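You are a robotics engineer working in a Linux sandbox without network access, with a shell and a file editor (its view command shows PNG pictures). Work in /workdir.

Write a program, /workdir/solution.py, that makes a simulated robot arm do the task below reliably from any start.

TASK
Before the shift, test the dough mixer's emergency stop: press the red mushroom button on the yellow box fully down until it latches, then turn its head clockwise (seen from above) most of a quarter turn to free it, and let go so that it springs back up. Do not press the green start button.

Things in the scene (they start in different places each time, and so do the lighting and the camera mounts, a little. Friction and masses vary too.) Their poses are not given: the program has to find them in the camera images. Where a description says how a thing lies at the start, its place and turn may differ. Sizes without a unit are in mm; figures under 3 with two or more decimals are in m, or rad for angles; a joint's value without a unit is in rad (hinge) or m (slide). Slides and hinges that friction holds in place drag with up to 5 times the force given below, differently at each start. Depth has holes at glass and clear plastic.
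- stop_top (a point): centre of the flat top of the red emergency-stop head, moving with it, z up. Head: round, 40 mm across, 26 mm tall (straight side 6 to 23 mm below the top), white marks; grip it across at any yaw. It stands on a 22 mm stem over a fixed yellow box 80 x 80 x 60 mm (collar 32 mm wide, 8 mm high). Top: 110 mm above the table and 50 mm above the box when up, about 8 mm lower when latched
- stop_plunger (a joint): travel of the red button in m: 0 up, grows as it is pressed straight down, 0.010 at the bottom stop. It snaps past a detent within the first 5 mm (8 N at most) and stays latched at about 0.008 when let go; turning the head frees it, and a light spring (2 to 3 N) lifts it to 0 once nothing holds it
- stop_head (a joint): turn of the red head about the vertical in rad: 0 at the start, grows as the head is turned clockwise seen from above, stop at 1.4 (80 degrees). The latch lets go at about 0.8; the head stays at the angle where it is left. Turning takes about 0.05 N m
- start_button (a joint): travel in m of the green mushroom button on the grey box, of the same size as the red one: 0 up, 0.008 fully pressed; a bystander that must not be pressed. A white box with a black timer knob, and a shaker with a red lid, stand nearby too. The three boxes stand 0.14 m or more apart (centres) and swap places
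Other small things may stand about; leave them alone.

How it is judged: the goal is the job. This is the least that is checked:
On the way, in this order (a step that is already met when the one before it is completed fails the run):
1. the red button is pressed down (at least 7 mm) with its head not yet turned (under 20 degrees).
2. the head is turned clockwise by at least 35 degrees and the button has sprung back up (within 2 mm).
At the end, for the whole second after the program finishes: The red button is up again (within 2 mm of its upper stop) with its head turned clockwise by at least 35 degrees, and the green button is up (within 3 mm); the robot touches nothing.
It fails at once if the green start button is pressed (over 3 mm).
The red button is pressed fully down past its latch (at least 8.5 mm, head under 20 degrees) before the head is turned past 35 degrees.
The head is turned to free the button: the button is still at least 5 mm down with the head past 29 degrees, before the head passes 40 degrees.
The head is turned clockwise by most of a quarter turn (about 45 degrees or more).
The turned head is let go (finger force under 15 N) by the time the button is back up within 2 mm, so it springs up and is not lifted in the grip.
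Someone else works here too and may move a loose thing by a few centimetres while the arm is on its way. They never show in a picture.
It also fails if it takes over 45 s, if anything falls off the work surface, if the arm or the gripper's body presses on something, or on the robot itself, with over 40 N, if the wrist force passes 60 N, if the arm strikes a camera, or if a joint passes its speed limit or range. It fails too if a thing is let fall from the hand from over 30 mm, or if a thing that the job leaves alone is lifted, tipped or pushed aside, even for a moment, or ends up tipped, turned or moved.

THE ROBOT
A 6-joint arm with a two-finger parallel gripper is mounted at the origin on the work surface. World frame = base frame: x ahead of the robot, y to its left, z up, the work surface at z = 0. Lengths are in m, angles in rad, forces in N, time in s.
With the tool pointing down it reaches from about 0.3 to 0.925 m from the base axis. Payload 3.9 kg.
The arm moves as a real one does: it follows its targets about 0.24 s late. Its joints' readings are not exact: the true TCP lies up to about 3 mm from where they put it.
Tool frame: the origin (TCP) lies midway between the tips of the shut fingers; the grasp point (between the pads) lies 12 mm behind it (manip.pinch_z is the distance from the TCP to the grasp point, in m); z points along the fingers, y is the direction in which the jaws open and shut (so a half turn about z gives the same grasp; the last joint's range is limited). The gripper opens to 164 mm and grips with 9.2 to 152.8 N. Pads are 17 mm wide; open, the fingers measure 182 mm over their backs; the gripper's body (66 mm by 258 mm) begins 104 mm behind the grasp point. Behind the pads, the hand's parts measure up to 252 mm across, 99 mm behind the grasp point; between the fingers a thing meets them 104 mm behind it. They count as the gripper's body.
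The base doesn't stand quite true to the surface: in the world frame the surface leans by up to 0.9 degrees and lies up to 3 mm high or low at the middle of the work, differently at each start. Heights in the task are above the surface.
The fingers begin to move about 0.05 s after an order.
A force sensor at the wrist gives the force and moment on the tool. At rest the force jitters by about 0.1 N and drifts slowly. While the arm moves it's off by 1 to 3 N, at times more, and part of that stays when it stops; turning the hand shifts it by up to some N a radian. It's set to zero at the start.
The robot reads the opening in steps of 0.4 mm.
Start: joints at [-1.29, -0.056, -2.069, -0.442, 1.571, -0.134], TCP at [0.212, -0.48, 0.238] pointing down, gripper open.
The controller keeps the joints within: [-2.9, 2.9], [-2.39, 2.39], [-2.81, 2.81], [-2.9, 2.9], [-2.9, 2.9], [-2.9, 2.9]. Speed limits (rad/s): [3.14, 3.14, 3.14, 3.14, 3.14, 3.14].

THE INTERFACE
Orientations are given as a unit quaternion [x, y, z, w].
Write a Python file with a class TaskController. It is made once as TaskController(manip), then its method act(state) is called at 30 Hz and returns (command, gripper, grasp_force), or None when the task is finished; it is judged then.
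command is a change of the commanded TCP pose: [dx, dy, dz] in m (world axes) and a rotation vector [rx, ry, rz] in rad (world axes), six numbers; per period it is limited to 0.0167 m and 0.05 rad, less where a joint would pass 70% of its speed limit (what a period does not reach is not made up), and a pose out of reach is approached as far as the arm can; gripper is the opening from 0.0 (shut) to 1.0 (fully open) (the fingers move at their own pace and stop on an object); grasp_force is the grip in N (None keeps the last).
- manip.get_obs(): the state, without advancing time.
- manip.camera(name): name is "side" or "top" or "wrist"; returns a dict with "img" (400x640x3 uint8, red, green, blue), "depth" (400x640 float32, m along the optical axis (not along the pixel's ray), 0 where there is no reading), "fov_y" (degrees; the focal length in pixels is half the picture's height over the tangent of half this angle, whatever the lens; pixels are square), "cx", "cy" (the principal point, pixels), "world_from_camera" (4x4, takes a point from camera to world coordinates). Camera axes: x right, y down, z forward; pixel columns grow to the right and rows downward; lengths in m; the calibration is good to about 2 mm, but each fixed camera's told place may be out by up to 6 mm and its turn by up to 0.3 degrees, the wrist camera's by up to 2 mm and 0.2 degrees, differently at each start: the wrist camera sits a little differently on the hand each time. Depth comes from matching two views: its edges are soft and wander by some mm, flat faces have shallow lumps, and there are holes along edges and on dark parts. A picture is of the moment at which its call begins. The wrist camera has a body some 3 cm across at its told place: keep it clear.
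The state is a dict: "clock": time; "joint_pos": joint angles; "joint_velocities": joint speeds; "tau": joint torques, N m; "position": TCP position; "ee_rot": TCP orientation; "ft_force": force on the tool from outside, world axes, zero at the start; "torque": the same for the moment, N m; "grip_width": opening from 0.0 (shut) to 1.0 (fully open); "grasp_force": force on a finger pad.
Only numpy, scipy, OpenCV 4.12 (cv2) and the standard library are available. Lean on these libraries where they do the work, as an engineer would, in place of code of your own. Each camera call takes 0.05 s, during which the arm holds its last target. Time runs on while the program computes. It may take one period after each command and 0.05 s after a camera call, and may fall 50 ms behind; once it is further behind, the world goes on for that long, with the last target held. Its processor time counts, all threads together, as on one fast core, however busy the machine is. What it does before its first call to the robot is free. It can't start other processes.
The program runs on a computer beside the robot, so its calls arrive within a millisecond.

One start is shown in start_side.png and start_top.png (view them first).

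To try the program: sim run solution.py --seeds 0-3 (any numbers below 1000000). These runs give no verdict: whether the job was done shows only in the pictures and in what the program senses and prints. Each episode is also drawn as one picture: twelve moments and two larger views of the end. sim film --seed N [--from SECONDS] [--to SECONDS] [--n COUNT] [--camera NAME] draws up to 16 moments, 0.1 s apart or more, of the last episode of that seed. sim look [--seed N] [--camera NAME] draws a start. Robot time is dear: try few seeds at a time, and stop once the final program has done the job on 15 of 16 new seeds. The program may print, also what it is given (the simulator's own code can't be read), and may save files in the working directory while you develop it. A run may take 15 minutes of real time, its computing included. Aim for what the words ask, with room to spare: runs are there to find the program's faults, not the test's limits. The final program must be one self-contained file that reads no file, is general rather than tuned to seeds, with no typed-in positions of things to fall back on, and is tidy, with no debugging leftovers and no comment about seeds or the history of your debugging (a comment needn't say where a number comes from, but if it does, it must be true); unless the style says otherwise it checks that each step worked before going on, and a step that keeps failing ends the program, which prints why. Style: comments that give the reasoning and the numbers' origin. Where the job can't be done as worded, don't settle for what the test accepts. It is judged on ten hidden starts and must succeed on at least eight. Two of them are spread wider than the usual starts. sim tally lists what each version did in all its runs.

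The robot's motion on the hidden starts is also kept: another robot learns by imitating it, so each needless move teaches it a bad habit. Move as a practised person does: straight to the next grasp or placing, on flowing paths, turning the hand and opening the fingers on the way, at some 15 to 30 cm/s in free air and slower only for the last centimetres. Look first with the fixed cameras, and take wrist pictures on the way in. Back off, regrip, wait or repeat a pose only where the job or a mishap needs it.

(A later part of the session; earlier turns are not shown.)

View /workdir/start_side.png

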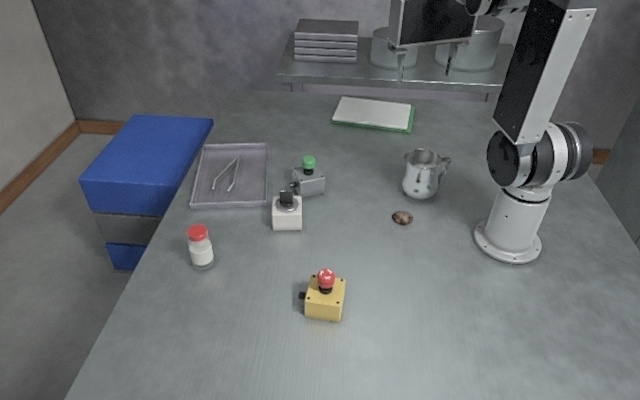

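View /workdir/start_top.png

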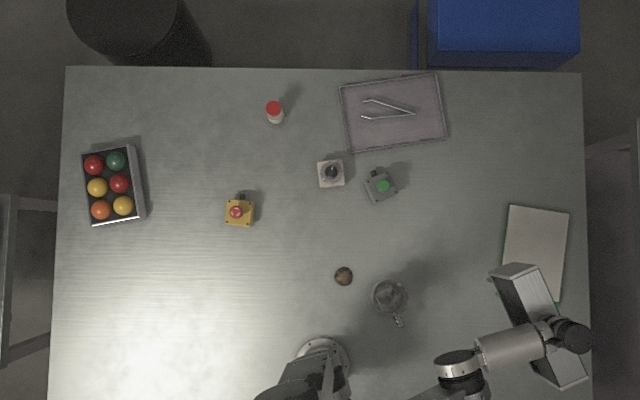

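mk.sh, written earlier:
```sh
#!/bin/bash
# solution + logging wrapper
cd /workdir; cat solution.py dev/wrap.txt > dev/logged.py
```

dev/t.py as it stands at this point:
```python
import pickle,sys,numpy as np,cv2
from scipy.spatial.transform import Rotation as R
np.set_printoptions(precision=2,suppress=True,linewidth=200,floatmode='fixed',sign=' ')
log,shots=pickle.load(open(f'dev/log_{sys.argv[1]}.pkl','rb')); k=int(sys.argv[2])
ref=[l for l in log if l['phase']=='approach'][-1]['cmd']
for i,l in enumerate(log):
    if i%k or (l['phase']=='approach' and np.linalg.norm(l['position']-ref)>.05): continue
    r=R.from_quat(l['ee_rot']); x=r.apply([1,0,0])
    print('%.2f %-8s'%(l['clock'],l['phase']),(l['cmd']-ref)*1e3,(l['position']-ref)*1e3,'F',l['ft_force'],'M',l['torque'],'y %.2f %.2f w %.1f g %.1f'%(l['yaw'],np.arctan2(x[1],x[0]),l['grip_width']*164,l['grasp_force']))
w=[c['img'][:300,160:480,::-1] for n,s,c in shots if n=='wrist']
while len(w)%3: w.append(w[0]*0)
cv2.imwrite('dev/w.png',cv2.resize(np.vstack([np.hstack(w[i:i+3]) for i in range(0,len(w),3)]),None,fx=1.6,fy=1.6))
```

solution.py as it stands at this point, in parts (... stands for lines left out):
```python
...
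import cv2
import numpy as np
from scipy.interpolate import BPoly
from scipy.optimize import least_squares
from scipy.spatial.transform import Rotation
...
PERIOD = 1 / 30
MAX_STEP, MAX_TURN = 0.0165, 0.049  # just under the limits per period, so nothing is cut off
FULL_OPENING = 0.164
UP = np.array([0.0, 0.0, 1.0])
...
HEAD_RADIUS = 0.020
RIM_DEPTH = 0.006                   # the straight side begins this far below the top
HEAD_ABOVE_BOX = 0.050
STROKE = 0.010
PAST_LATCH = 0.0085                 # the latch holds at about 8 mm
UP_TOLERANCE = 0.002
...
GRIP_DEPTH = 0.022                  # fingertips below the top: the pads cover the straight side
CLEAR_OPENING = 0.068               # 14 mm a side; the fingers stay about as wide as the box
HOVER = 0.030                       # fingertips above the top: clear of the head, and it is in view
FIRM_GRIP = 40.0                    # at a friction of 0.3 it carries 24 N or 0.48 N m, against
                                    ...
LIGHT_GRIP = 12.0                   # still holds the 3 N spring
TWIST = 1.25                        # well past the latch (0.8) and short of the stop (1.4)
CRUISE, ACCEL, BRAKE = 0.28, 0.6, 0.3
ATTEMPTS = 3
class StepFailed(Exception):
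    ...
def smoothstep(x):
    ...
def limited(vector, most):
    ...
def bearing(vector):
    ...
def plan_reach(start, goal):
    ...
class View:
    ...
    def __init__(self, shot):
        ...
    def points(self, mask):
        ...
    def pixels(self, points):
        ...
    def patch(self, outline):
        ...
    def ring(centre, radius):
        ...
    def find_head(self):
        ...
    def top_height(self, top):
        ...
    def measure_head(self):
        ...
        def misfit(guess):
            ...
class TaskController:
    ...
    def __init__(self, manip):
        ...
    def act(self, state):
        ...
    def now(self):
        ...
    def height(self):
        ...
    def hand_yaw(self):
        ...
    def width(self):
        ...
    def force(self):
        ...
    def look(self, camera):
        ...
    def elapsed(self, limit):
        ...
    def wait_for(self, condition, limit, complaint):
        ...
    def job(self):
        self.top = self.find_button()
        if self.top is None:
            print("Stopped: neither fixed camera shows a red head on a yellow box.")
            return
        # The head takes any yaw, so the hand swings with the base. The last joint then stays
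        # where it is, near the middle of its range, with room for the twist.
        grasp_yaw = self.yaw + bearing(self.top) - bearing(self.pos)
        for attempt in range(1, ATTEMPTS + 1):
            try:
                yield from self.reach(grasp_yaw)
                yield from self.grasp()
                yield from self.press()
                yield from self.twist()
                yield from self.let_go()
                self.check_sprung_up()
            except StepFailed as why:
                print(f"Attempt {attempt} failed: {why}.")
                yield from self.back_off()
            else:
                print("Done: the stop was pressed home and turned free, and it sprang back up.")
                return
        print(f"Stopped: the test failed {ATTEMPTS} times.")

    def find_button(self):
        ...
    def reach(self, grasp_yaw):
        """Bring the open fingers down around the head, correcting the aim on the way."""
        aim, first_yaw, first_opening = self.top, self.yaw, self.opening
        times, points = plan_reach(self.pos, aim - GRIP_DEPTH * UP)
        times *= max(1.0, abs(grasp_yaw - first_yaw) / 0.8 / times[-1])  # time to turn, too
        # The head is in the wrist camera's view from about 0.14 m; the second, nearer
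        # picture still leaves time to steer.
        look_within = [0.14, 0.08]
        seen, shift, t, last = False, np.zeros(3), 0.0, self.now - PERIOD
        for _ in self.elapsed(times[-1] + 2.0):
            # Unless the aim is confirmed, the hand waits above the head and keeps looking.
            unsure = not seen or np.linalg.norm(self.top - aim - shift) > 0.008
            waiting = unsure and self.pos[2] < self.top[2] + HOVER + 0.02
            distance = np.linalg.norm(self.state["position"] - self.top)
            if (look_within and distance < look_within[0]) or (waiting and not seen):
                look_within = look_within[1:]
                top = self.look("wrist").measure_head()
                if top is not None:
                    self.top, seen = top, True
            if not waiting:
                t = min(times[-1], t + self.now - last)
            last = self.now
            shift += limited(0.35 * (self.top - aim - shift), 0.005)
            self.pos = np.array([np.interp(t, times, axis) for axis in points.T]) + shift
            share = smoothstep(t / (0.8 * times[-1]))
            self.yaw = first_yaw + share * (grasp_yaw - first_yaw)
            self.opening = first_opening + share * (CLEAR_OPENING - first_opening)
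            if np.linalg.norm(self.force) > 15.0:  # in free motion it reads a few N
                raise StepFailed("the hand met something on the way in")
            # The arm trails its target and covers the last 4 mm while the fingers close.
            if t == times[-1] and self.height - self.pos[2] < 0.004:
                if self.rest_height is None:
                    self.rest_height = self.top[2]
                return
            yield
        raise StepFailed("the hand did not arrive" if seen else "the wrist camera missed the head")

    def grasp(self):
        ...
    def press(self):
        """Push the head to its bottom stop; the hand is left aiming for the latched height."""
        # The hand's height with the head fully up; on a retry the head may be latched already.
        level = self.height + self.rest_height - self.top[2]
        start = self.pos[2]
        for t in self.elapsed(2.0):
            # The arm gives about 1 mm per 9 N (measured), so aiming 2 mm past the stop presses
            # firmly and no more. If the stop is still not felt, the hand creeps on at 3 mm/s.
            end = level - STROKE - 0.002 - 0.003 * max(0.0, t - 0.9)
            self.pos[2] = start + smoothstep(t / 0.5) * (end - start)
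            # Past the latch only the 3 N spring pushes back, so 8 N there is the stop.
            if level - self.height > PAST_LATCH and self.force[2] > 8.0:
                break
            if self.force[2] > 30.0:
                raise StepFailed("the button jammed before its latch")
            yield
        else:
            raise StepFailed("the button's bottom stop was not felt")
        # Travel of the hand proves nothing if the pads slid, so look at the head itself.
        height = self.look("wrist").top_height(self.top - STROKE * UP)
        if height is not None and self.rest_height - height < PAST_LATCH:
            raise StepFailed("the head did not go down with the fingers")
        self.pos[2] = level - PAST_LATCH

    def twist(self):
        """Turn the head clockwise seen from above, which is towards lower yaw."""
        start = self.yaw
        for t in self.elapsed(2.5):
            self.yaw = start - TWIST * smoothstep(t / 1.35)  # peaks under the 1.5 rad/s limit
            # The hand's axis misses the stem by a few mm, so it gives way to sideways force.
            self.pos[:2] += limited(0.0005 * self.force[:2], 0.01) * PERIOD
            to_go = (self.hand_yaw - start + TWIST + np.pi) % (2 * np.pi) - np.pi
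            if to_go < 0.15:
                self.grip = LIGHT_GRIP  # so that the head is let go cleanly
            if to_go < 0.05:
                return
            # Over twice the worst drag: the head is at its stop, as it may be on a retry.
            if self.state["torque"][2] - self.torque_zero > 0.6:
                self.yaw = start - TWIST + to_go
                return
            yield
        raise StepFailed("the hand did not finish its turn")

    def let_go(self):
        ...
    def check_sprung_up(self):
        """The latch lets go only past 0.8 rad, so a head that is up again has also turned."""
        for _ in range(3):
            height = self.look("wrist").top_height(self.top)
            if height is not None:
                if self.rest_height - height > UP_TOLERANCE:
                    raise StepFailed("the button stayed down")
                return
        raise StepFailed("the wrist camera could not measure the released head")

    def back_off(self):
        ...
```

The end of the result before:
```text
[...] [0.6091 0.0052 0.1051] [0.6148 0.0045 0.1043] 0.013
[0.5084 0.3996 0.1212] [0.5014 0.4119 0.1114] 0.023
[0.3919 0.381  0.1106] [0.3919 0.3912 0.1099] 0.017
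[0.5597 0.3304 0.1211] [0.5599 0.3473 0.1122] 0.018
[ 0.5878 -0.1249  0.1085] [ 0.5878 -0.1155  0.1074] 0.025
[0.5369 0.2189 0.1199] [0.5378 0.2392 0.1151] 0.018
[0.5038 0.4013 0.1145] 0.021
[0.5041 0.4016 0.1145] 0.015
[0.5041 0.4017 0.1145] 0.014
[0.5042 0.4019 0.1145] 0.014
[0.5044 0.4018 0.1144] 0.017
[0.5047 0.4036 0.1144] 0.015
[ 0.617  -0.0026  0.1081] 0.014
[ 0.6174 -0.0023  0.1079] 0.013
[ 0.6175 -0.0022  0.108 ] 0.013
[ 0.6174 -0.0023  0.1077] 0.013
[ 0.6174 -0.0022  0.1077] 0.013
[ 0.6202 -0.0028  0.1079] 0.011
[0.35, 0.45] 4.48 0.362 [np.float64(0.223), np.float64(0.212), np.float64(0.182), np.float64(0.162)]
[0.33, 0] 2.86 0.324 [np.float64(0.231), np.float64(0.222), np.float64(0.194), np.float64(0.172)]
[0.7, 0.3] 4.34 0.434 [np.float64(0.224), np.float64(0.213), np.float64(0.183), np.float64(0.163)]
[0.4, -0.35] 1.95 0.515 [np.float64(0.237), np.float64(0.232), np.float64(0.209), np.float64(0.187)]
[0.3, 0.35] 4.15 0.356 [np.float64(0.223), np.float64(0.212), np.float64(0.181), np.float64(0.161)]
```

```bash
cd /workdir; sed -i 's/np.linalg.norm(self.force) > 15.0/np.linalg.norm(self.force) > 20.0/' solution.py; rm dev/log_*; dev/mk.sh; sim run dev/logged.py --seeds 2-5
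```

```text
seed 2: ran (6.98 s)
  peaks (forces smoothed over 0.04 s; joint_speed as a share of its limit): {'wrist_N': 14.13, 'joint_speed': 0.43}
  printed:
      height 104.89
      head [ 0.3941 -0.3332  0.1049]
      height 104.68
      head [ 0.3943 -0.3334  0.1047]
      height 94.24
      height 104.63
    Done: the stop was pressed home and turned free, and it sprang back up.
    log 918341
seed 3: ran (8.15 s)
  peaks (forces smoothed over 0.04 s; joint_speed as a share of its limit): {'wrist_N': 14.91, 'joint_speed': 0.42}
  printed:
      height 108.3
      head [0.4588 0.0573 0.1083]
      height 108.08
      head [0.4599 0.0586 0.1081]
      height 97.48
      height 107.81
    Done: the stop was pressed home and turned free, and it sprang back up.
    log 871385
seed 4: ran (7.92 s)
  peaks (forces smoothed over 0.04 s; joint_speed as a share of its limit): {'wrist_N': 13.98, 'joint_speed': 0.42}
  printed:
      height 110.64
      head [ 0.5933 -0.1298  0.1106]
      height 110.34
      head [ 0.5943 -0.1293  0.1103]
      height 99.84
      height 110.07
    Done: the stop was pressed home and turned free, and it sprang back up.
    log 006798
seed 5: ran (9.22 s)
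  peaks (forces smoothed over 0.04 s; joint_speed as a share of its limit): {'wrist_N': 15.08, 'joint_speed': 0.43}
  printed:
      height 112.9
      head [0.3949 0.384  0.1129]
      height 112.76
      head [0.3949 0.3849 0.1128]
      height 102.2
      height 112.5
    Done: the stop was pressed home and turned free, and it sprang back up.
    log 968121
seed 2 drawn, picture: /workdir/pics/film_14_2.png
seed 3 drawn, picture: /workdir/pics/film_14_3.png
seed 4 drawn, picture: /workdir/pics/film_14_4.png
seed 5 drawn, picture: /workdir/pics/film_14_5.png
4 run
```

```bash
cd /workdir; sed -i "s/l\['phase'\]=='approach'/l['phase']=='reach'/g" dev/t.py; python3 dev/t.py 871385 2 | cut -c1-150
cat > dev/s.py <<'E'
import pickle,sys,numpy as np
np.set_printoptions(precision=0,suppress=True,linewidth=200)
log,shots=pickle.load(open(f'dev/log_{sys.argv[1]}.pkl','rb'))
t=np.array([l['clock'] for l in log]);p=np.array([l['position'] for l in log])
print(np.linalg.norm(np.diff(p,axis=0),axis=1)/np.diff(t)*100); print(np.diff(t)[np.diff(t)>.04]*1e3, t[:3]*1e3)
print(np.array([l['joint_pos'] for l in log]).max(0)*57.3,np.array([l['joint_pos'] for l in log]).min(0)*57.3)
E
python3 dev/s.py 871385
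```

View /workdir/dev/w.png

View /workdir/pics/film_14_3.png

```text
2.95 reach    [-0.04 -0.04  8.12] [-0.50 -2.36 40.89] F [-0.72 -0.31 -1.68] M [ 0.03 -0.00 -0.00] y 0.12 0.12 w 68.0 g 0.0
3.02 reach    [-0.01 -0.02  4.14] [-0.26 -1.47 31.25] F [-0.31 -0.37 -1.43] M [ 0.03 -0.01 -0.00] y 0.12 0.12 w 68.0 g 0.0
3.08 reach    [-0.01 -0.01  1.52] [-0.11 -0.93 23.15] F [-1.76 -0.12 -1.76] M [ 0.02  0.00  0.01] y 0.12 0.12 w 68.0 g 0.0
3.15 reach    [-0.00 -0.00  0.41] [-0.13 -0.55 16.45] F [-0.89  0.32 -0.96] M [ 0.01  0.00 -0.00] y 0.12 0.12 w 68.0 g 0.0
3.22 reach    [-0.00 -0.00  0.00] [-0.09 -0.37 11.30] F [-0.29 -1.07 -0.71] M [ 0.01  0.00 -0.00] y 0.12 0.12 w 68.0 g 0.0
3.28 reach    [-0.00 -0.00  0.00] [-0.10 -0.27  7.39] F [ 0.21 -0.07 -0.99] M [ 0.01  0.00 -0.00] y 0.12 0.12 w 68.0 g 0.0
3.35 reach    [ 0.00  0.00  0.00] [-0.01 -0.28  4.80] F [-0.51 -0.35 -1.19] M [ 0.00  0.01  0.01] y 0.12 0.12 w 68.0 g 0.0
3.42 grasp    [ 0.00  0.00 -0.00] [ 0.04 -0.27  3.10] F [-0.59 -0.15 -0.58] M [-0.00  0.01  0.00] y 0.12 0.12 w 68.0 g 0.0
3.48 grasp    [ 0.00  0.00 -0.00] [ 0.08 -0.24  2.09] F [-0.06 -0.09 -0.38] M [ 0.00 -0.00  0.00] y 0.12 0.12 w 64.9 g 0.0
3.55 grasp    [ 0.00  0.00 -0.00] [ 0.13 -0.28  1.49] F [-0.47  0.06 -0.12] M [-0.00 -0.00  0.00] y 0.12 0.12 w 56.5 g 0.0
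3.62 grasp    [ 0.00  0.00 -0.00] [ 0.10 -0.25  1.11] F [-0.35 -0.08 -0.57] M [ 0.00  0.00 -0.00] y 0.12 0.12 w 46.9 g 0.0
3.68 press    [ 0.00  0.00 -0.14] [ 0.20 -0.51  0.97] F [-0.10 -3.15  1.33] M [-0.63 -0.01 -0.02] y 0.12 0.12 w 39.0 g 40.0
3.75 press    [ 0.00  0.00 -1.15] [ 0.27 -0.51  0.90] F [-1.15 -1.19  1.21] M [-0.22  0.17 -0.02] y 0.12 0.12 w 39.0 g 40.0
3.82 press    [ 0.00  0.00 -2.86] [ 0.26 -0.53  0.76] F [-0.67 -1.33  1.47] M [-0.24  0.11 -0.03] y 0.12 0.12 w 39.0 g 40.0
3.88 press    [ 0.00  0.00 -4.97] [ 0.25 -0.55  0.39] F [-0.92 -1.19  1.55] M [-0.21  0.12 -0.01] y 0.12 0.12 w 39.0 g 40.0
3.95 press    [ 0.00  0.00 -7.15] [ 0.44 -0.52 -0.20] F [-3.61 -1.06  7.38] M [-0.23  0.97 -0.01] y 0.12 0.12 w 39.0 g 40.0
4.02 press    [ 0.00  0.00 -9.10] [ 0.36 -0.51 -1.46] F [-2.35 -1.61  4.55] M [-0.27  0.70 -0.01] y 0.12 0.12 w 39.0 g 40.0
4.08 press    [  0.00   0.00 -10.50] [ 0.24 -0.50 -3.13] F [-2.28 -1.33  3.43] M [-0.29  0.43 -0.01] y 0.12 0.12 w 39.0 g 40.0
4.15 press    [  0.00   0.00 -11.03] [ 0.19 -0.52 -4.99] F [-0.70 -1.81  1.20] M [-0.32  0.18 -0.02] y 0.12 0.12 w 39.0 g 40.0
4.22 press    [  0.00   0.00 -11.03] [ 0.07 -0.51 -6.86] F [ 0.89 -1.75 -0.08] M [-0.41 -0.13 -0.01] y 0.12 0.12 w 39.0 g 40.0
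4.28 press    [  0.00   0.00 -11.03] [ 0.32 -0.48 -8.09] F [ 0.08 -1.81  2.56] M [-0.44 -0.04 -0.02] y 0.12 0.12 w 39.0 g 40.0
4.35 press    [  0.00   0.00 -11.03] [ 0.28 -0.46 -9.05] F [-0.42 -2.54  1.92] M [-0.50 -0.09 -0.02] y 0.12 0.12 w 39.0 g 40.0
4.47 twist    [-0.14 -0.07 -7.53] [ 0.93 -0.40 -9.27] F [-5.04 -2.07 13.93] M [-0.43  1.22 -0.02] y 0.11 0.12 w 39.0 g 40.0
4.53 twist    [-0.31 -0.14 -7.53] [ 1.04 -0.46 -9.26] F [-5.61 -2.23 13.66] M [-0.43  1.36 -0.02] y 0.08 0.12 w 39.0 g 40.0
4.60 twist    [-0.39 -0.22 -7.53] [ 0.47 -0.41 -9.12] F [-1.39 -2.66  6.71] M [-0.67  0.28  0.09] y 0.04 0.11 w 39.0 g 40.0
4.67 twist    [-0.31 -0.30 -7.53] [-0.16 -0.45 -8.90] F [ 2.97 -2.66  2.28] M [-0.76 -0.89  0.14] y -0.01 0.11 w 39.0 g 40.0
4.73 twist    [-0.18 -0.37 -7.53] [-0.28 -0.49 -8.35] F [ 3.81 -1.87  2.15] M [-0.52 -1.11  0.15] y -0.07 0.09 w 39.0 g 40.0
4.80 twist    [-0.05 -0.42 -7.53] [-0.25 -0.49 -7.92] F [ 3.67 -1.61  1.39] M [-0.43 -1.10  0.15] y -0.15 0.06 w 39.0 g 40.0
4.87 twist    [ 0.08 -0.45 -7.53] [-0.30 -0.51 -7.75] F [ 3.55 -0.93  1.86] M [-0.35 -1.08  0.16] y -0.23 0.02 w 39.0 g 40.0
4.93 twist    [ 0.21 -0.49 -7.53] [-0.21 -0.49 -7.61] F [ 3.62 -1.44  1.50] M [-0.29 -1.06  0.16] y -0.31 -0.04 w 39.0 g 40.0
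5.00 twist    [ 0.33 -0.55 -7.53] [-0.22 -0.48 -7.60] F [ 3.41 -1.86  1.79] M [-0.21 -1.01  0.16] y -0.40 -0.10 w 39.0 g 40.0
5.07 twist    [ 0.48 -0.61 -7.53] [-0.10 -0.48 -7.53] F [ 4.30 -2.16  2.48] M [-0.13 -0.96  0.17] y -0.50 -0.17 w 39.0 g 40.0
5.13 twist    [ 0.60 -0.67 -7.53] [-0.03 -0.46 -7.50] F [ 3.56 -1.42  1.89] M [-0.07 -0.89  0.15] y -0.59 -0.25 w 39.0 g 40.0
5.20 twist    [ 0.70 -0.72 -7.53] [ 0.02 -0.44 -7.48] F [ 1.88 -1.57  1.95] M [-0.00 -0.83  0.16] y -0.68 -0.33 w 39.0 g 40.0
5.27 twist    [ 0.79 -0.79 -7.53] [ 0.16 -0.44 -7.38] F [ 2.89 -1.59  1.34] M [ 0.04 -0.76  0.16] y -0.77 -0.42 w 39.0 g 40.0
5.33 twist    [ 0.89 -0.82 -7.53] [ 0.19 -0.43 -7.37] F [ 2.30 -0.78  1.25] M [ 0.10 -0.77  0.16] y -0.85 -0.51 w 39.0 g 40.0
5.40 twist    [ 0.99 -0.84 -7.53] [ 0.26 -0.43 -7.34] F [ 2.13 -0.62  1.50] M [ 0.12 -0.84  0.16] y -0.92 -0.60 w 39.0 g 40.0
5.47 twist    [ 1.05 -0.87 -7.53] [ 0.40 -0.48 -7.27] F [ 0.73 -0.91  1.68] M [ 0.03 -0.60  0.16] y -0.99 -0.68 w 39.0 g 40.0
5.53 twist    [ 1.08 -0.91 -7.53] [ 0.52 -0.52 -7.19] F [ 0.66 -1.08  1.91] M [ 0.02 -0.57  0.16] y -1.05 -0.77 w 39.0 g 40.0
5.60 twist    [ 1.13 -0.96 -7.53] [ 0.55 -0.52 -7.18] F [ 0.53 -1.52  2.07] M [-0.03 -0.52  0.15] y -1.09 -0.85 w 39.0 g 40.0
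5.67 twist    [ 1.15 -1.01 -7.53] [ 0.64 -0.56 -7.14] F [ 0.06 -1.54  2.73] M [-0.07 -0.49  0.16] y -1.12 -0.92 w 39.0 g 40.0
5.73 twist    [ 1.16 -1.05 -7.53] [ 0.64 -0.59 -7.18] F [-0.26 -1.63  3.11] M [-0.09 -0.51  0.15] y -1.13 -0.98 w 39.0 g 40.0
5.80 twist    [ 1.16 -1.12 -7.53] [ 0.51 -0.81 -7.33] F [-1.22 -2.60  1.29] M [-0.40  0.05  0.14] y -1.13 -1.03 w 39.4 g 12.0
5.87 twist    [ 1.15 -1.17 -7.53] [ 0.50 -0.81 -7.36] F [-0.54 -1.13  1.79] M [-0.26 -0.17  0.15] y -1.13 -1.07 w 39.4 g 12.0
5.93 wait_for [ 1.14 -1.20 -7.53] [ 0.49 -0.86 -7.37] F [-0.28 -1.01  2.30] M [-0.22 -0.22  0.14] y -1.13 -1.09 w 39.4 g 12.0
6.00 wait_for [ 1.14 -1.20 -7.53] [ 0.47 -0.96 -7.42] F [-2.80 -2.71  2.35] M [-0.74  0.61  0.01] y -1.13 -1.11 w 39.8 g 1.5
6.07 wait_for [ 1.14 -1.20 -7.53] [ 0.29 -1.01 -7.60] F [-0.35 -0.02 -0.39] M [-0.00  0.02 -0.00] y -1.13 -1.12 w 46.5 g 0.0
6.13 let_go   [ 1.14 -1.20 -4.00] [ 0.51 -1.09 -7.51] F [-0.10  0.05 -0.30] M [-0.00  0.01 -0.01] y -1.13 -1.13 w 55.7 g 0.0
6.20 let_go   [ 1.14 -1.20  5.05] [ 0.67 -1.17 -7.42] F [ 0.01 -0.18  0.09] M [-0.01 -0.01  0.01] y -1.13 -1.13 w 64.1 g 0.0
6.27 let_go   [ 1.14 -1.20 17.30] [ 0.51 -1.21 -6.92] F [-0.22  0.43 -1.65] M [ 0.00 -0.00  0.01] y -1.13 -1.13 w 67.2 g 0.0
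6.33 let_go   [ 1.14 -1.20 30.40] [ 0.39 -1.27 -3.91] F [-0.59  0.14 -2.87] M [ 0.00 -0.01 -0.00] y -1.13 -1.13 w 67.6 g 0.0
6.40 let_go   [ 1.14 -1.20 42.07] [ 0.56 -1.26  2.20] F [ 0.41  0.74 -2.74] M [-0.00 -0.01 -0.00] y -1.13 -1.13 w 68.0 g 0.0
6.47 let_go   [ 1.14 -1.20 49.96] [ 0.92 -1.28 10.88] F [ 0.18 -0.67 -1.67] M [ 0.01 -0.01 -0.00] y -1.13 -1.13 w 68.0 g 0.0
6.53 let_go   [ 1.14 -1.20 52.00] [ 1.31 -1.33 21.01] F [-1.03  0.07 -0.30] M [-0.00 -0.01 -0.01] y -1.13 -1.13 w 68.0 g 0.0
6.60 let_go   [ 1.14 -1.20 52.00] [ 1.71 -1.32 31.13] F [ 0.36 -0.15  2.05] M [ 0.00 -0.01  0.00] y -1.13 -1.13 w 68.0 g 0.0
6.67 let_go   [ 1.14 -1.20 52.00] [ 1.88 -1.34 39.24] F [ 0.42  0.67  0.89] M [-0.01 -0.02 -0.00] y -1.13 -1.13 w 68.0 g 0.0
6.73 let_go   [ 1.14 -1.20 52.00] [ 1.78 -1.35 44.64] F [ 0.23  0.25  0.81] M [ 0.01 -0.01  0.00] y -1.13 -1.13 w 68.0 g 0.0
6.80 job      [ 1.14 -1.20 52.00] [ 1.53 -1.33 47.84] F [-0.14 -0.20 -0.24] M [ 0.00 -0.00  0.00] y -1.13 -1.13 w 68.0 g 0.0
[ 0.  0.  0.  1.  1.  2.  2.  4.  5.  7.  8. 10. 12. 14. 16. 18. 20. 22. 23. 24. 25. 26. 26. 27. 27. 27. 28. 28. 28. 28. 28. 28. 28. 28. 28. 28. 28. 28. 28. 28. 28. 28. 28. 28. 28. 28. 28. 28. 28.
 28. 28. 28. 28. 28. 28. 28. 28. 28. 28. 28. 28. 28. 28. 28. 28. 28. 28. 28. 27. 25. 23. 24. 26. 27. 27. 27. 25. 23. 19. 18. 18. 18. 17. 16. 15. 14. 13. 12. 10. 10.  8.  7.  6.  5.  4.  3.  3.  2.
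  2.  1.  1.  1.  1.  1.  0.  1.  0.  0.  0.  0.  0.  1.  1.  1.  2.  2.  2.  3.  3.  3.  3.  3.  2.  2.  2.  1.  1.  1.  0.  0.  1.  1.  1.  1.  1.  1.  1.  0.  0.  0.  0.  0.  0.  0.  0.  0.  0.
  0.  0.  0.  0.  0.  0.  0.  0.  0.  0.  0.  0.  0.  0.  0.  0.  0.  0.  0.  0.  1.  0.  0.  0.  0.  0.  0.  1.  0.  0.  1.  0.  0.  0.  1.  3.  6.  8. 10. 12. 14. 15. 15. 16. 15. 13. 11.  9.  7.
  5.  4.]
[83. 83. 83. 83.] [  0.  83. 117.]
[  -1.    8. -119.  -20.   90.   63.] [ -74.  -24. -142.  -61.   90.  -14.]
```

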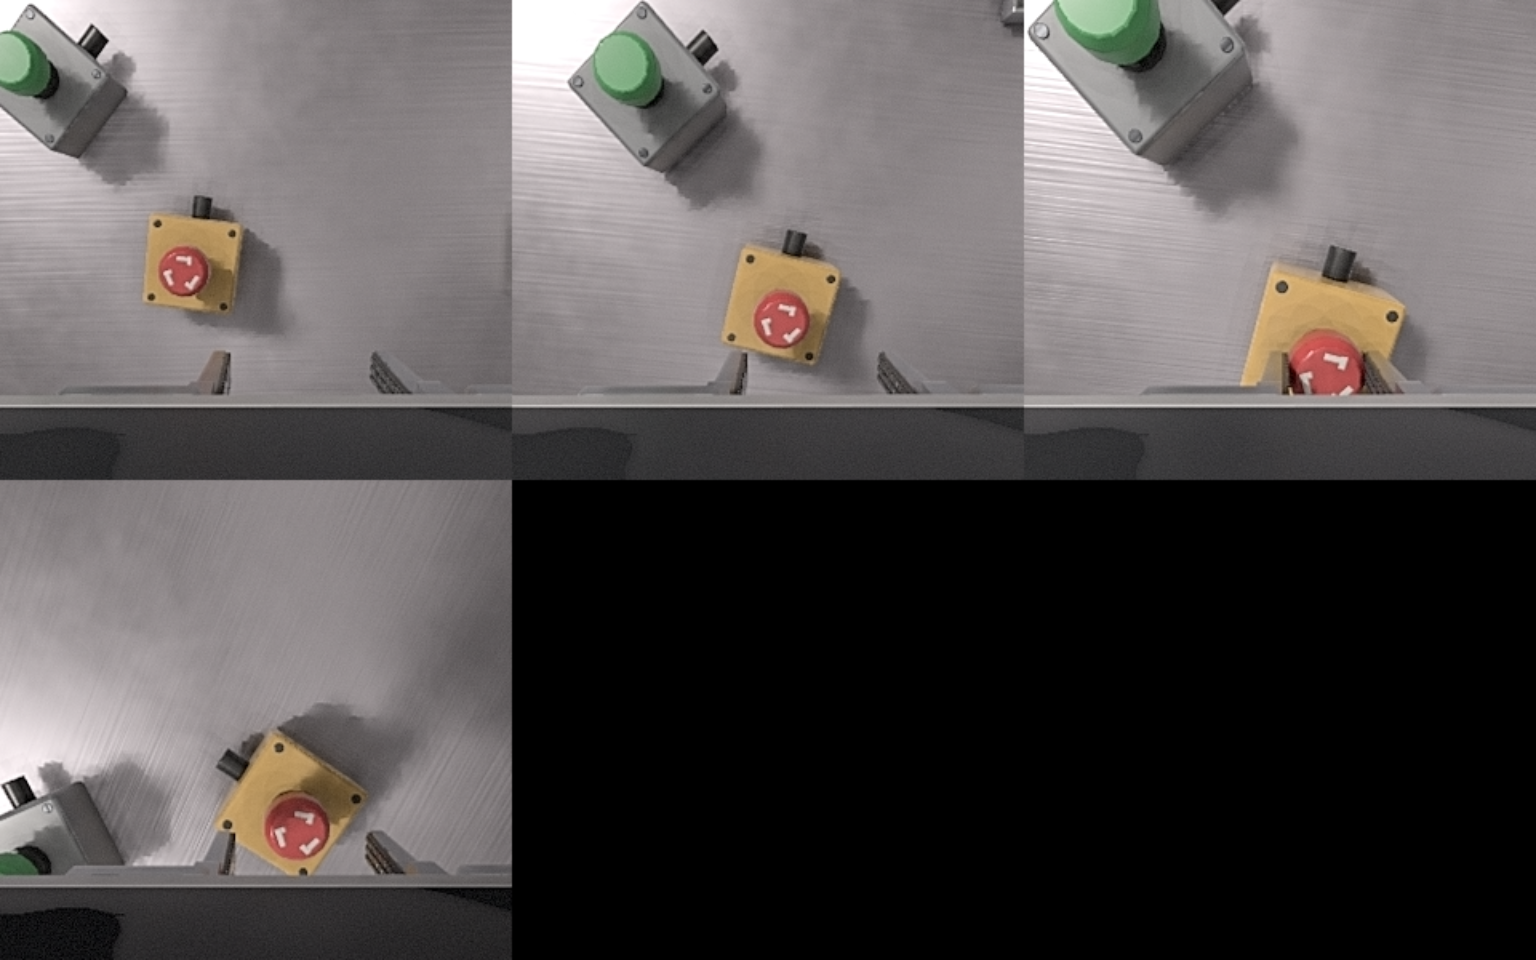

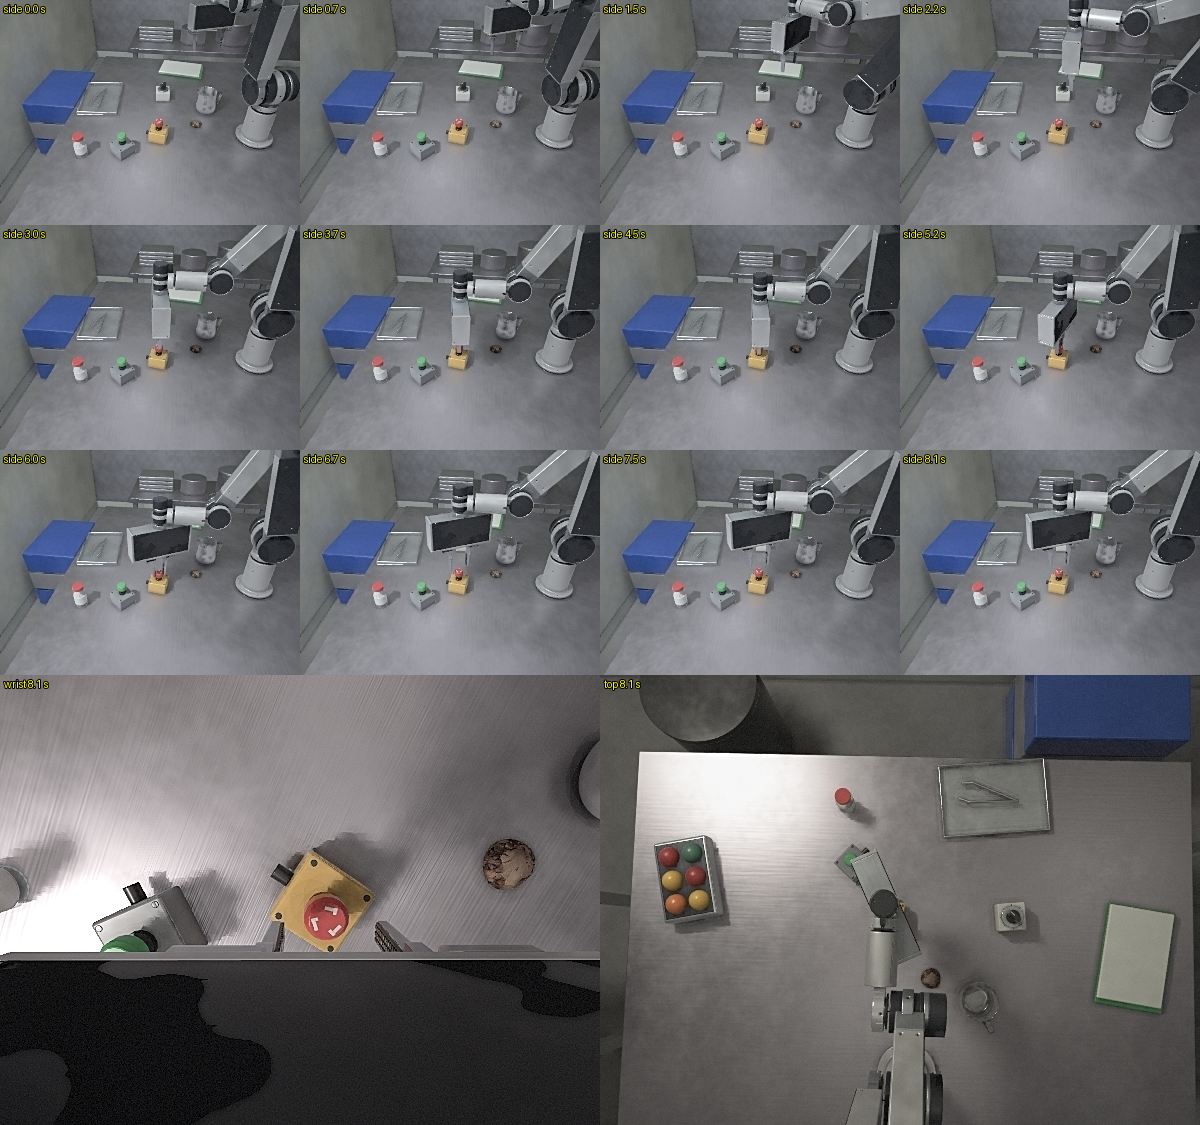

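```bash
cd /workdir; cat > dev/marks.py <<'E'
import pickle,sys,glob,numpy as np,cv2
sys.path.insert(0,'.'); from solution import *
def prof(c):
    v=View(c); t=v.measure_head(); a=np.radians(np.arange(360))
    g=c['img'][...,1].astype('f4')
    P=[v.pixels(t+r*np.c_[np.cos(a),np.sin(a),0*a]).astype('f4') for r in np.linspace(.006,.015,8)]
    p=np.array([cv2.remap(g,q[None,:,0].copy(),q[None,:,1].copy(),1)[0] for q in P]); return p-p.mean(1,keepdims=True)
for f in sorted(glob.glob('dev/log_*.pkl')):
    log,shots=pickle.load(open(f,'rb')); w=[c for n,s,c in shots if n=='wrist']
    a,b=prof(w[1]),prof(w[-1]); J=np.array([l['joint_pos'] for l in log])
    print(f,'cw deg',np.argmax([(np.roll(b,k,1)*a).sum() for k in range(120)]),'j3 min',J[:,2].min().round(2))
E
python3 dev/marks.py
cat solution.py dev/wrap.txt > dev/fault.py; cat >> dev/fault.py <<'E'

_T2=TaskController
class TaskController(_T2):
    n=0; w=0
    def twist(s):
        global TWIST
        s.n+=1; TWIST=0.4 if s.n==1 else 1.25
        yield from super().twist()
    def look(s,c):
        v=super().look(c)
        if c=='wrist': s.w+=1
        if c=='top' or (c=='wrist' and s.w<=4): v.image=v.image*0
        return v
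E
sim run dev/fault.py --seeds 6-7
```

```text
dev/log_006798.pkl cw deg 70 j3 min -2.13
dev/log_871385.pkl cw deg 69 j3 min -2.49
dev/log_918341.pkl cw deg 70 j3 min -2.35
dev/log_968121.pkl cw deg 70 j3 min -2.37
seed 6: ran (13.08 s)
  peaks (forces smoothed over 0.04 s; joint_speed as a share of its limit): {'wrist_N': 13.33, 'joint_speed': 0.42}
  printed:
      head None
      head None
      head None
      head None
      height 113.42
      head [0.5403 0.2232 0.1134]
      height 103.18
      height 105.07
    Attempt 1 failed: the button stayed down.
      height 105.02
      head [0.5406 0.2231 0.105 ]
      height 105.07
      head [0.5405 0.2231 0.1051]
      height 103.09
      height 113.35
    Done: the stop was pressed home and turned free, and it sprang back up.
    log 395500
seed 7: ran (13.52 s)
  peaks (forces smoothed over 0.04 s; joint_speed as a share of its limit): {'wrist_N': 12.42, 'joint_speed': 0.42}
  printed:
      head None
      head None
      head None
      head None
      height 114.29
      head [0.5619 0.3368 0.1143]
      height 104.07
      height 105.71
    Attempt 1 failed: the button stayed down.
      height 105.81
      head [0.5624 0.3371 0.1058]
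      height 105.74
      head [0.5623 0.337  0.1057]
      height 104.09
      height 114.17
    Done: the stop was pressed home and turned free, and it sprang back up.
    log 730884
seed 6 drawn, picture: /workdir/pics/film_16_6.png
seed 7 drawn, picture: /workdir/pics/film_16_7.png
2 run
```

```bash
cd /workdir; python3 - <<'E'
s=open('solution.py').read()
def r(a,b):
    global s
    assert s.count(a)==1,a
    s=s.replace(a,b)
r("""                yield from self.press()
                yield from self.twist()
                yield from self.let_go()
                self.check_sprung_up()
""","""                depth = yield from self.press()
                angle = yield from self.twist()
                yield from self.let_go()
                gap = self.check_sprung_up()
""")
r("""                print("Done: the stop was pressed home and turned free, and it sprang back up.")
""","""                print(f"Done: pressed {depth * 1000:.1f} mm, turned the hand "
                      f"{np.degrees(angle):.0f} degrees, back up to within {abs(gap) * 1000:.1f} mm.")
""")
r("""        # The head is in the wrist camera's view from about 0.14 m; the second, nearer
        # picture still leaves time to steer.
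""","""        # By 0.14 m the head is in the wrist camera's view; the second, nearer picture
        # still leaves time to steer.
""")
r('''"""Push the head to its bottom stop; the hand is left aiming for the latched height."""''',
  '''"""Push the head to its bottom stop, then ease off. Returns how far down it went."""''')
r("""        # Travel of the hand proves nothing if the pads slid, so look at the head itself.
        height = self.look("wrist").top_height(self.top - STROKE * UP)
        if height is not None and self.rest_height - height < PAST_LATCH:
            raise StepFailed("the head did not go down with the fingers")
        self.pos[2] = level - PAST_LATCH
""","""        # The pads may have slid, so look at the head itself. If depth has a hole there,
        # the stop that was felt has to do.
        height = self.look("wrist").top_height(self.top - STROKE * UP)
        depth = level - self.height if height is None else self.rest_height - height
        if depth < PAST_LATCH:
            raise StepFailed("the head did not go down with the fingers")
        self.pos[2] = level - PAST_LATCH
        return depth
""")
r('''"""Turn the head clockwise seen from above, which is towards lower yaw."""''',
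  '''"""Turn the head clockwise seen from above (to lower yaw). Returns the hand's turn."""''')
r("""            if to_go < 0.05:
                return
""","""            if to_go < 0.05:
                return TWIST - to_go
""")
r("""                self.yaw = start - TWIST + to_go
                return
""","""                self.yaw = start - TWIST + to_go
                return TWIST - to_go
""")
r('''        """The latch lets go only past 0.8 rad, so a head that is up again has also turned."""
''','''        """Returns how far the head is below its rest height, which must be next to nothing.

        The latch lets go only at about 0.8 rad, so a head that is up again has also turned.
        """
''')
r("""                if self.rest_height - height > UP_TOLERANCE:
                    raise StepFailed("the button stayed down")
                return
""","""                gap = self.rest_height - height
                if gap > UP_TOLERANCE:
                    raise StepFailed("the button stayed down")
                return gap
""")
open('solution.py','w').write(s)
E
sim run solution.py --seeds 100-107
```

```text
seed 100: ran (8.55 s)
  peaks (forces smoothed over 0.04 s; joint_speed as a share of its limit): {'wrist_N': 14.38, 'joint_speed': 0.42}
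  printed:
    Done: pressed 10.4 mm, turned the hand 69 degrees, back up to within 0.1 mm.
seed 101: ran (9.22 s)
  peaks (forces smoothed over 0.04 s; joint_speed as a share of its limit): {'wrist_N': 13.05, 'joint_speed': 0.43}
  printed:
    Done: pressed 10.3 mm, turned the hand 69 degrees, back up to within 0.2 mm.
seed 102: ran (7.75 s)
  peaks (forces smoothed over 0.04 s; joint_speed as a share of its limit): {'wrist_N': 17.24, 'joint_speed': 0.42}
  printed:
    Done: pressed 10.6 mm, turned the hand 69 degrees, back up to within 0.3 mm.
seed 103: ran (8.88 s)
  peaks (forces smoothed over 0.04 s; joint_speed as a share of its limit): {'wrist_N': 14.77, 'joint_speed': 0.43}
  printed:
    Done: pressed 10.5 mm, turned the hand 69 degrees, back up to within 0.1 mm.
seed 104: ran (7.82 s)
  peaks (forces smoothed over 0.04 s; joint_speed as a share of its limit): {'wrist_N': 13.98, 'joint_speed': 0.42}
  printed:
    Done: pressed 10.4 mm, turned the hand 69 degrees, back up to within 0.2 mm.
seed 105: ran (8.05 s)
  peaks (forces smoothed over 0.04 s; joint_speed as a share of its limit): {'wrist_N': 15.62, 'joint_speed': 0.43}
  printed:
    Done: pressed 10.2 mm, turned the hand 69 degrees, back up to within 0.0 mm.
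seed 106: ran (8.65 s)
  peaks (forces smoothed over 0.04 s; joint_speed as a share of its limit): {'wrist_N': 15.37, 'joint_speed': 0.42}
  printed:
    Done: pressed 10.5 mm, turned the hand 69 degrees, back up to within 0.2 mm.
seed 107: ran (8.65 s)
  peaks (forces smoothed over 0.04 s; joint_speed as a share of its limit): {'wrist_N': 13.54, 'joint_speed': 0.42}
  printed:
    Done: pressed 10.5 mm, turned the hand 69 degrees, back up to within 0.3 mm.
seed 100 drawn, picture: /workdir/pics/film_24_100.png
seed 101 drawn, picture: /workdir/pics/film_24_101.png
seed 102 drawn, picture: /workdir/pics/film_24_102.png
seed 103 drawn, picture: /workdir/pics/film_24_103.png
seed 104 drawn, picture: /workdir/pics/film_24_104.png
seed 105 drawn, picture: /workdir/pics/film_24_105.png
seed 106 drawn, picture: /workdir/pics/film_24_106.png
seed 107 drawn, picture: /workdir/pics/film_24_107.png
8 run
```

```bash
cd /workdir; sim run solution.py --seeds 108-115 | grep -v drawn; sim tally; python3 - <<'E'
import cv2,glob,numpy as np
fs=sorted(glob.glob('pics/film_*_1[01][0-9].png'),key=lambda f:f[-7:])
ims=[cv2.resize(cv2.imread(f)[675:],(800,300),interpolation=cv2.INTER_AREA) for f in fs];print(len(ims))
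for k in(0,1): cv2.imwrite(f'dev/end{k}.png',np.vstack([np.hstack(ims[8*k+2*i:8*k+2*i+2]) for i in range(4)]))
E
```

View /workdir/dev/end0.png

View /workdir/dev/end1.png

```text
seed 108: ran (8.98 s)
  peaks (forces smoothed over 0.04 s; joint_speed as a share of its limit): {'wrist_N': 15.03, 'joint_speed': 0.42}
  printed:
    Done: pressed 10.3 mm, turned the hand 69 degrees, back up to within 0.0 mm.
seed 109: ran (8.88 s)
  peaks (forces smoothed over 0.04 s; joint_speed as a share of its limit): {'wrist_N': 16.39, 'joint_speed': 0.43}
  printed:
    Done: pressed 10.0 mm, turned the hand 69 degrees, back up to within 0.1 mm.
seed 110: ran (9.15 s)
  peaks (forces smoothed over 0.04 s; joint_speed as a share of its limit): {'wrist_N': 12.75, 'joint_speed': 0.43}
  printed:
    Done: pressed 10.4 mm, turned the hand 69 degrees, back up to within 0.1 mm.
seed 111: ran (8.95 s)
  peaks (forces smoothed over 0.04 s; joint_speed as a share of its limit): {'wrist_N': 14.58, 'joint_speed': 0.43}
  printed:
    Done: pressed 10.4 mm, turned the hand 69 degrees, back up to within 0.1 mm.
seed 112: ran (7.45 s)
  peaks (forces smoothed over 0.04 s; joint_speed as a share of its limit): {'wrist_N': 16.42, 'joint_speed': 0.42}
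  printed:
    Done: pressed 10.6 mm, turned the hand 69 degrees, back up to within 0.2 mm.
seed 113: ran (8.15 s)
  peaks (forces smoothed over 0.04 s; joint_speed as a share of its limit): {'wrist_N': 14.45, 'joint_speed': 0.42}
  printed:
    Done: pressed 10.7 mm, turned the hand 69 degrees, back up to within 0.2 mm.
seed 114: ran (8.65 s)
  peaks (forces smoothed over 0.04 s; joint_speed as a share of its limit): {'wrist_N': 13.69, 'joint_speed': 0.42}
  printed:
    Done: pressed 10.4 mm, turned the hand 69 degrees, back up to within 0.3 mm.
seed 115: ran (7.88 s)
  peaks (forces smoothed over 0.04 s; joint_speed as a share of its limit): {'wrist_N': 13.25, 'joint_speed': 0.42}
  printed:
    Done: pressed 10.6 mm, turned the hand 69 degrees, back up to within 0.3 mm.
8 run
version 1, dev/cap.py: 8 runs, on seeds 0-7; peak wrist force 0 N, highest fall 0 mm, largest shift of a thing to be left alone 0 mm
version 2, dev/logged.py: 2 runs, on seeds 0-1; peak wrist force 34 N, highest fall 0 mm, largest shift of a thing to be left alone 0 mm
version 3, dev/logged.py: 4 runs, on seeds 2-5; peak wrist force 15 N, highest fall 0 mm, largest shift of a thing to be left alone 0 mm
version 4, dev/fault.py: 2 runs, on seeds 6-7; peak wrist force 13 N, highest fall 0 mm, largest shift of a thing to be left alone 0 mm
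version 5, solution.py as it stands: 16 runs, on seeds 100-115; peak wrist force 17 N, highest fall 0 mm, largest shift of a thing to be left alone 0 mm
16
```

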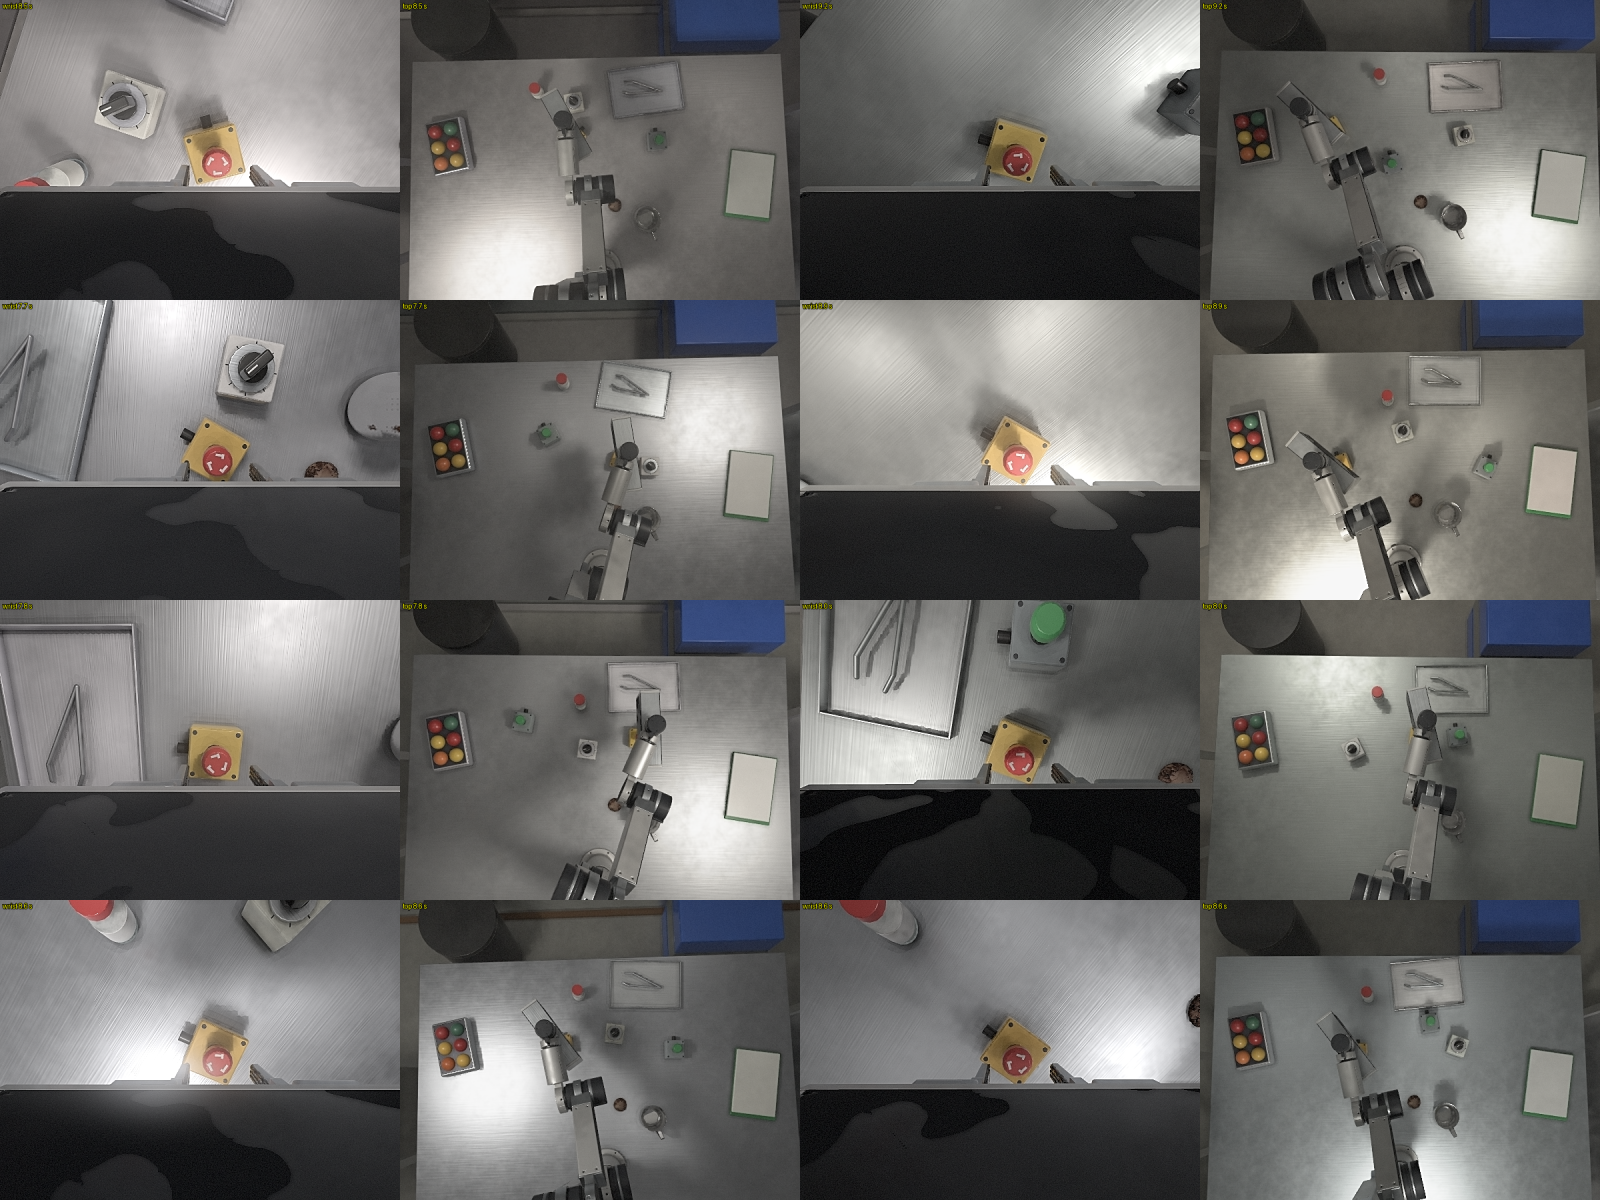

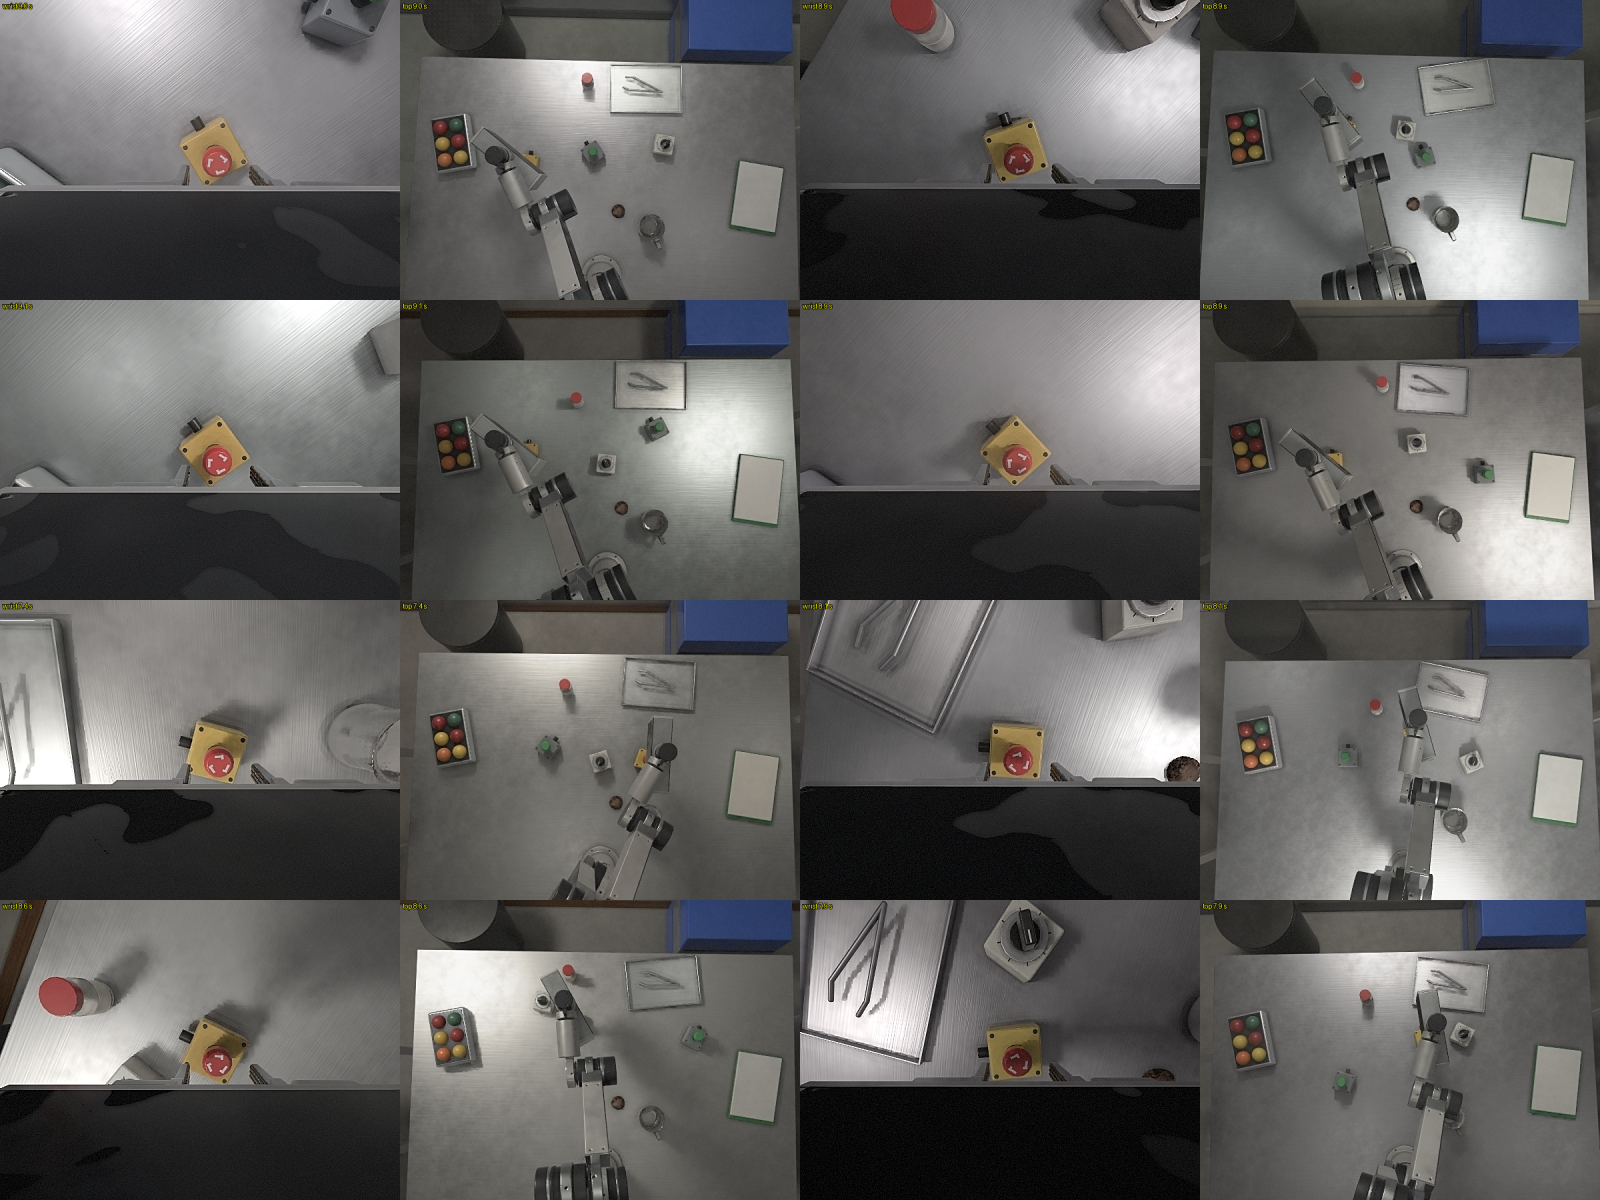

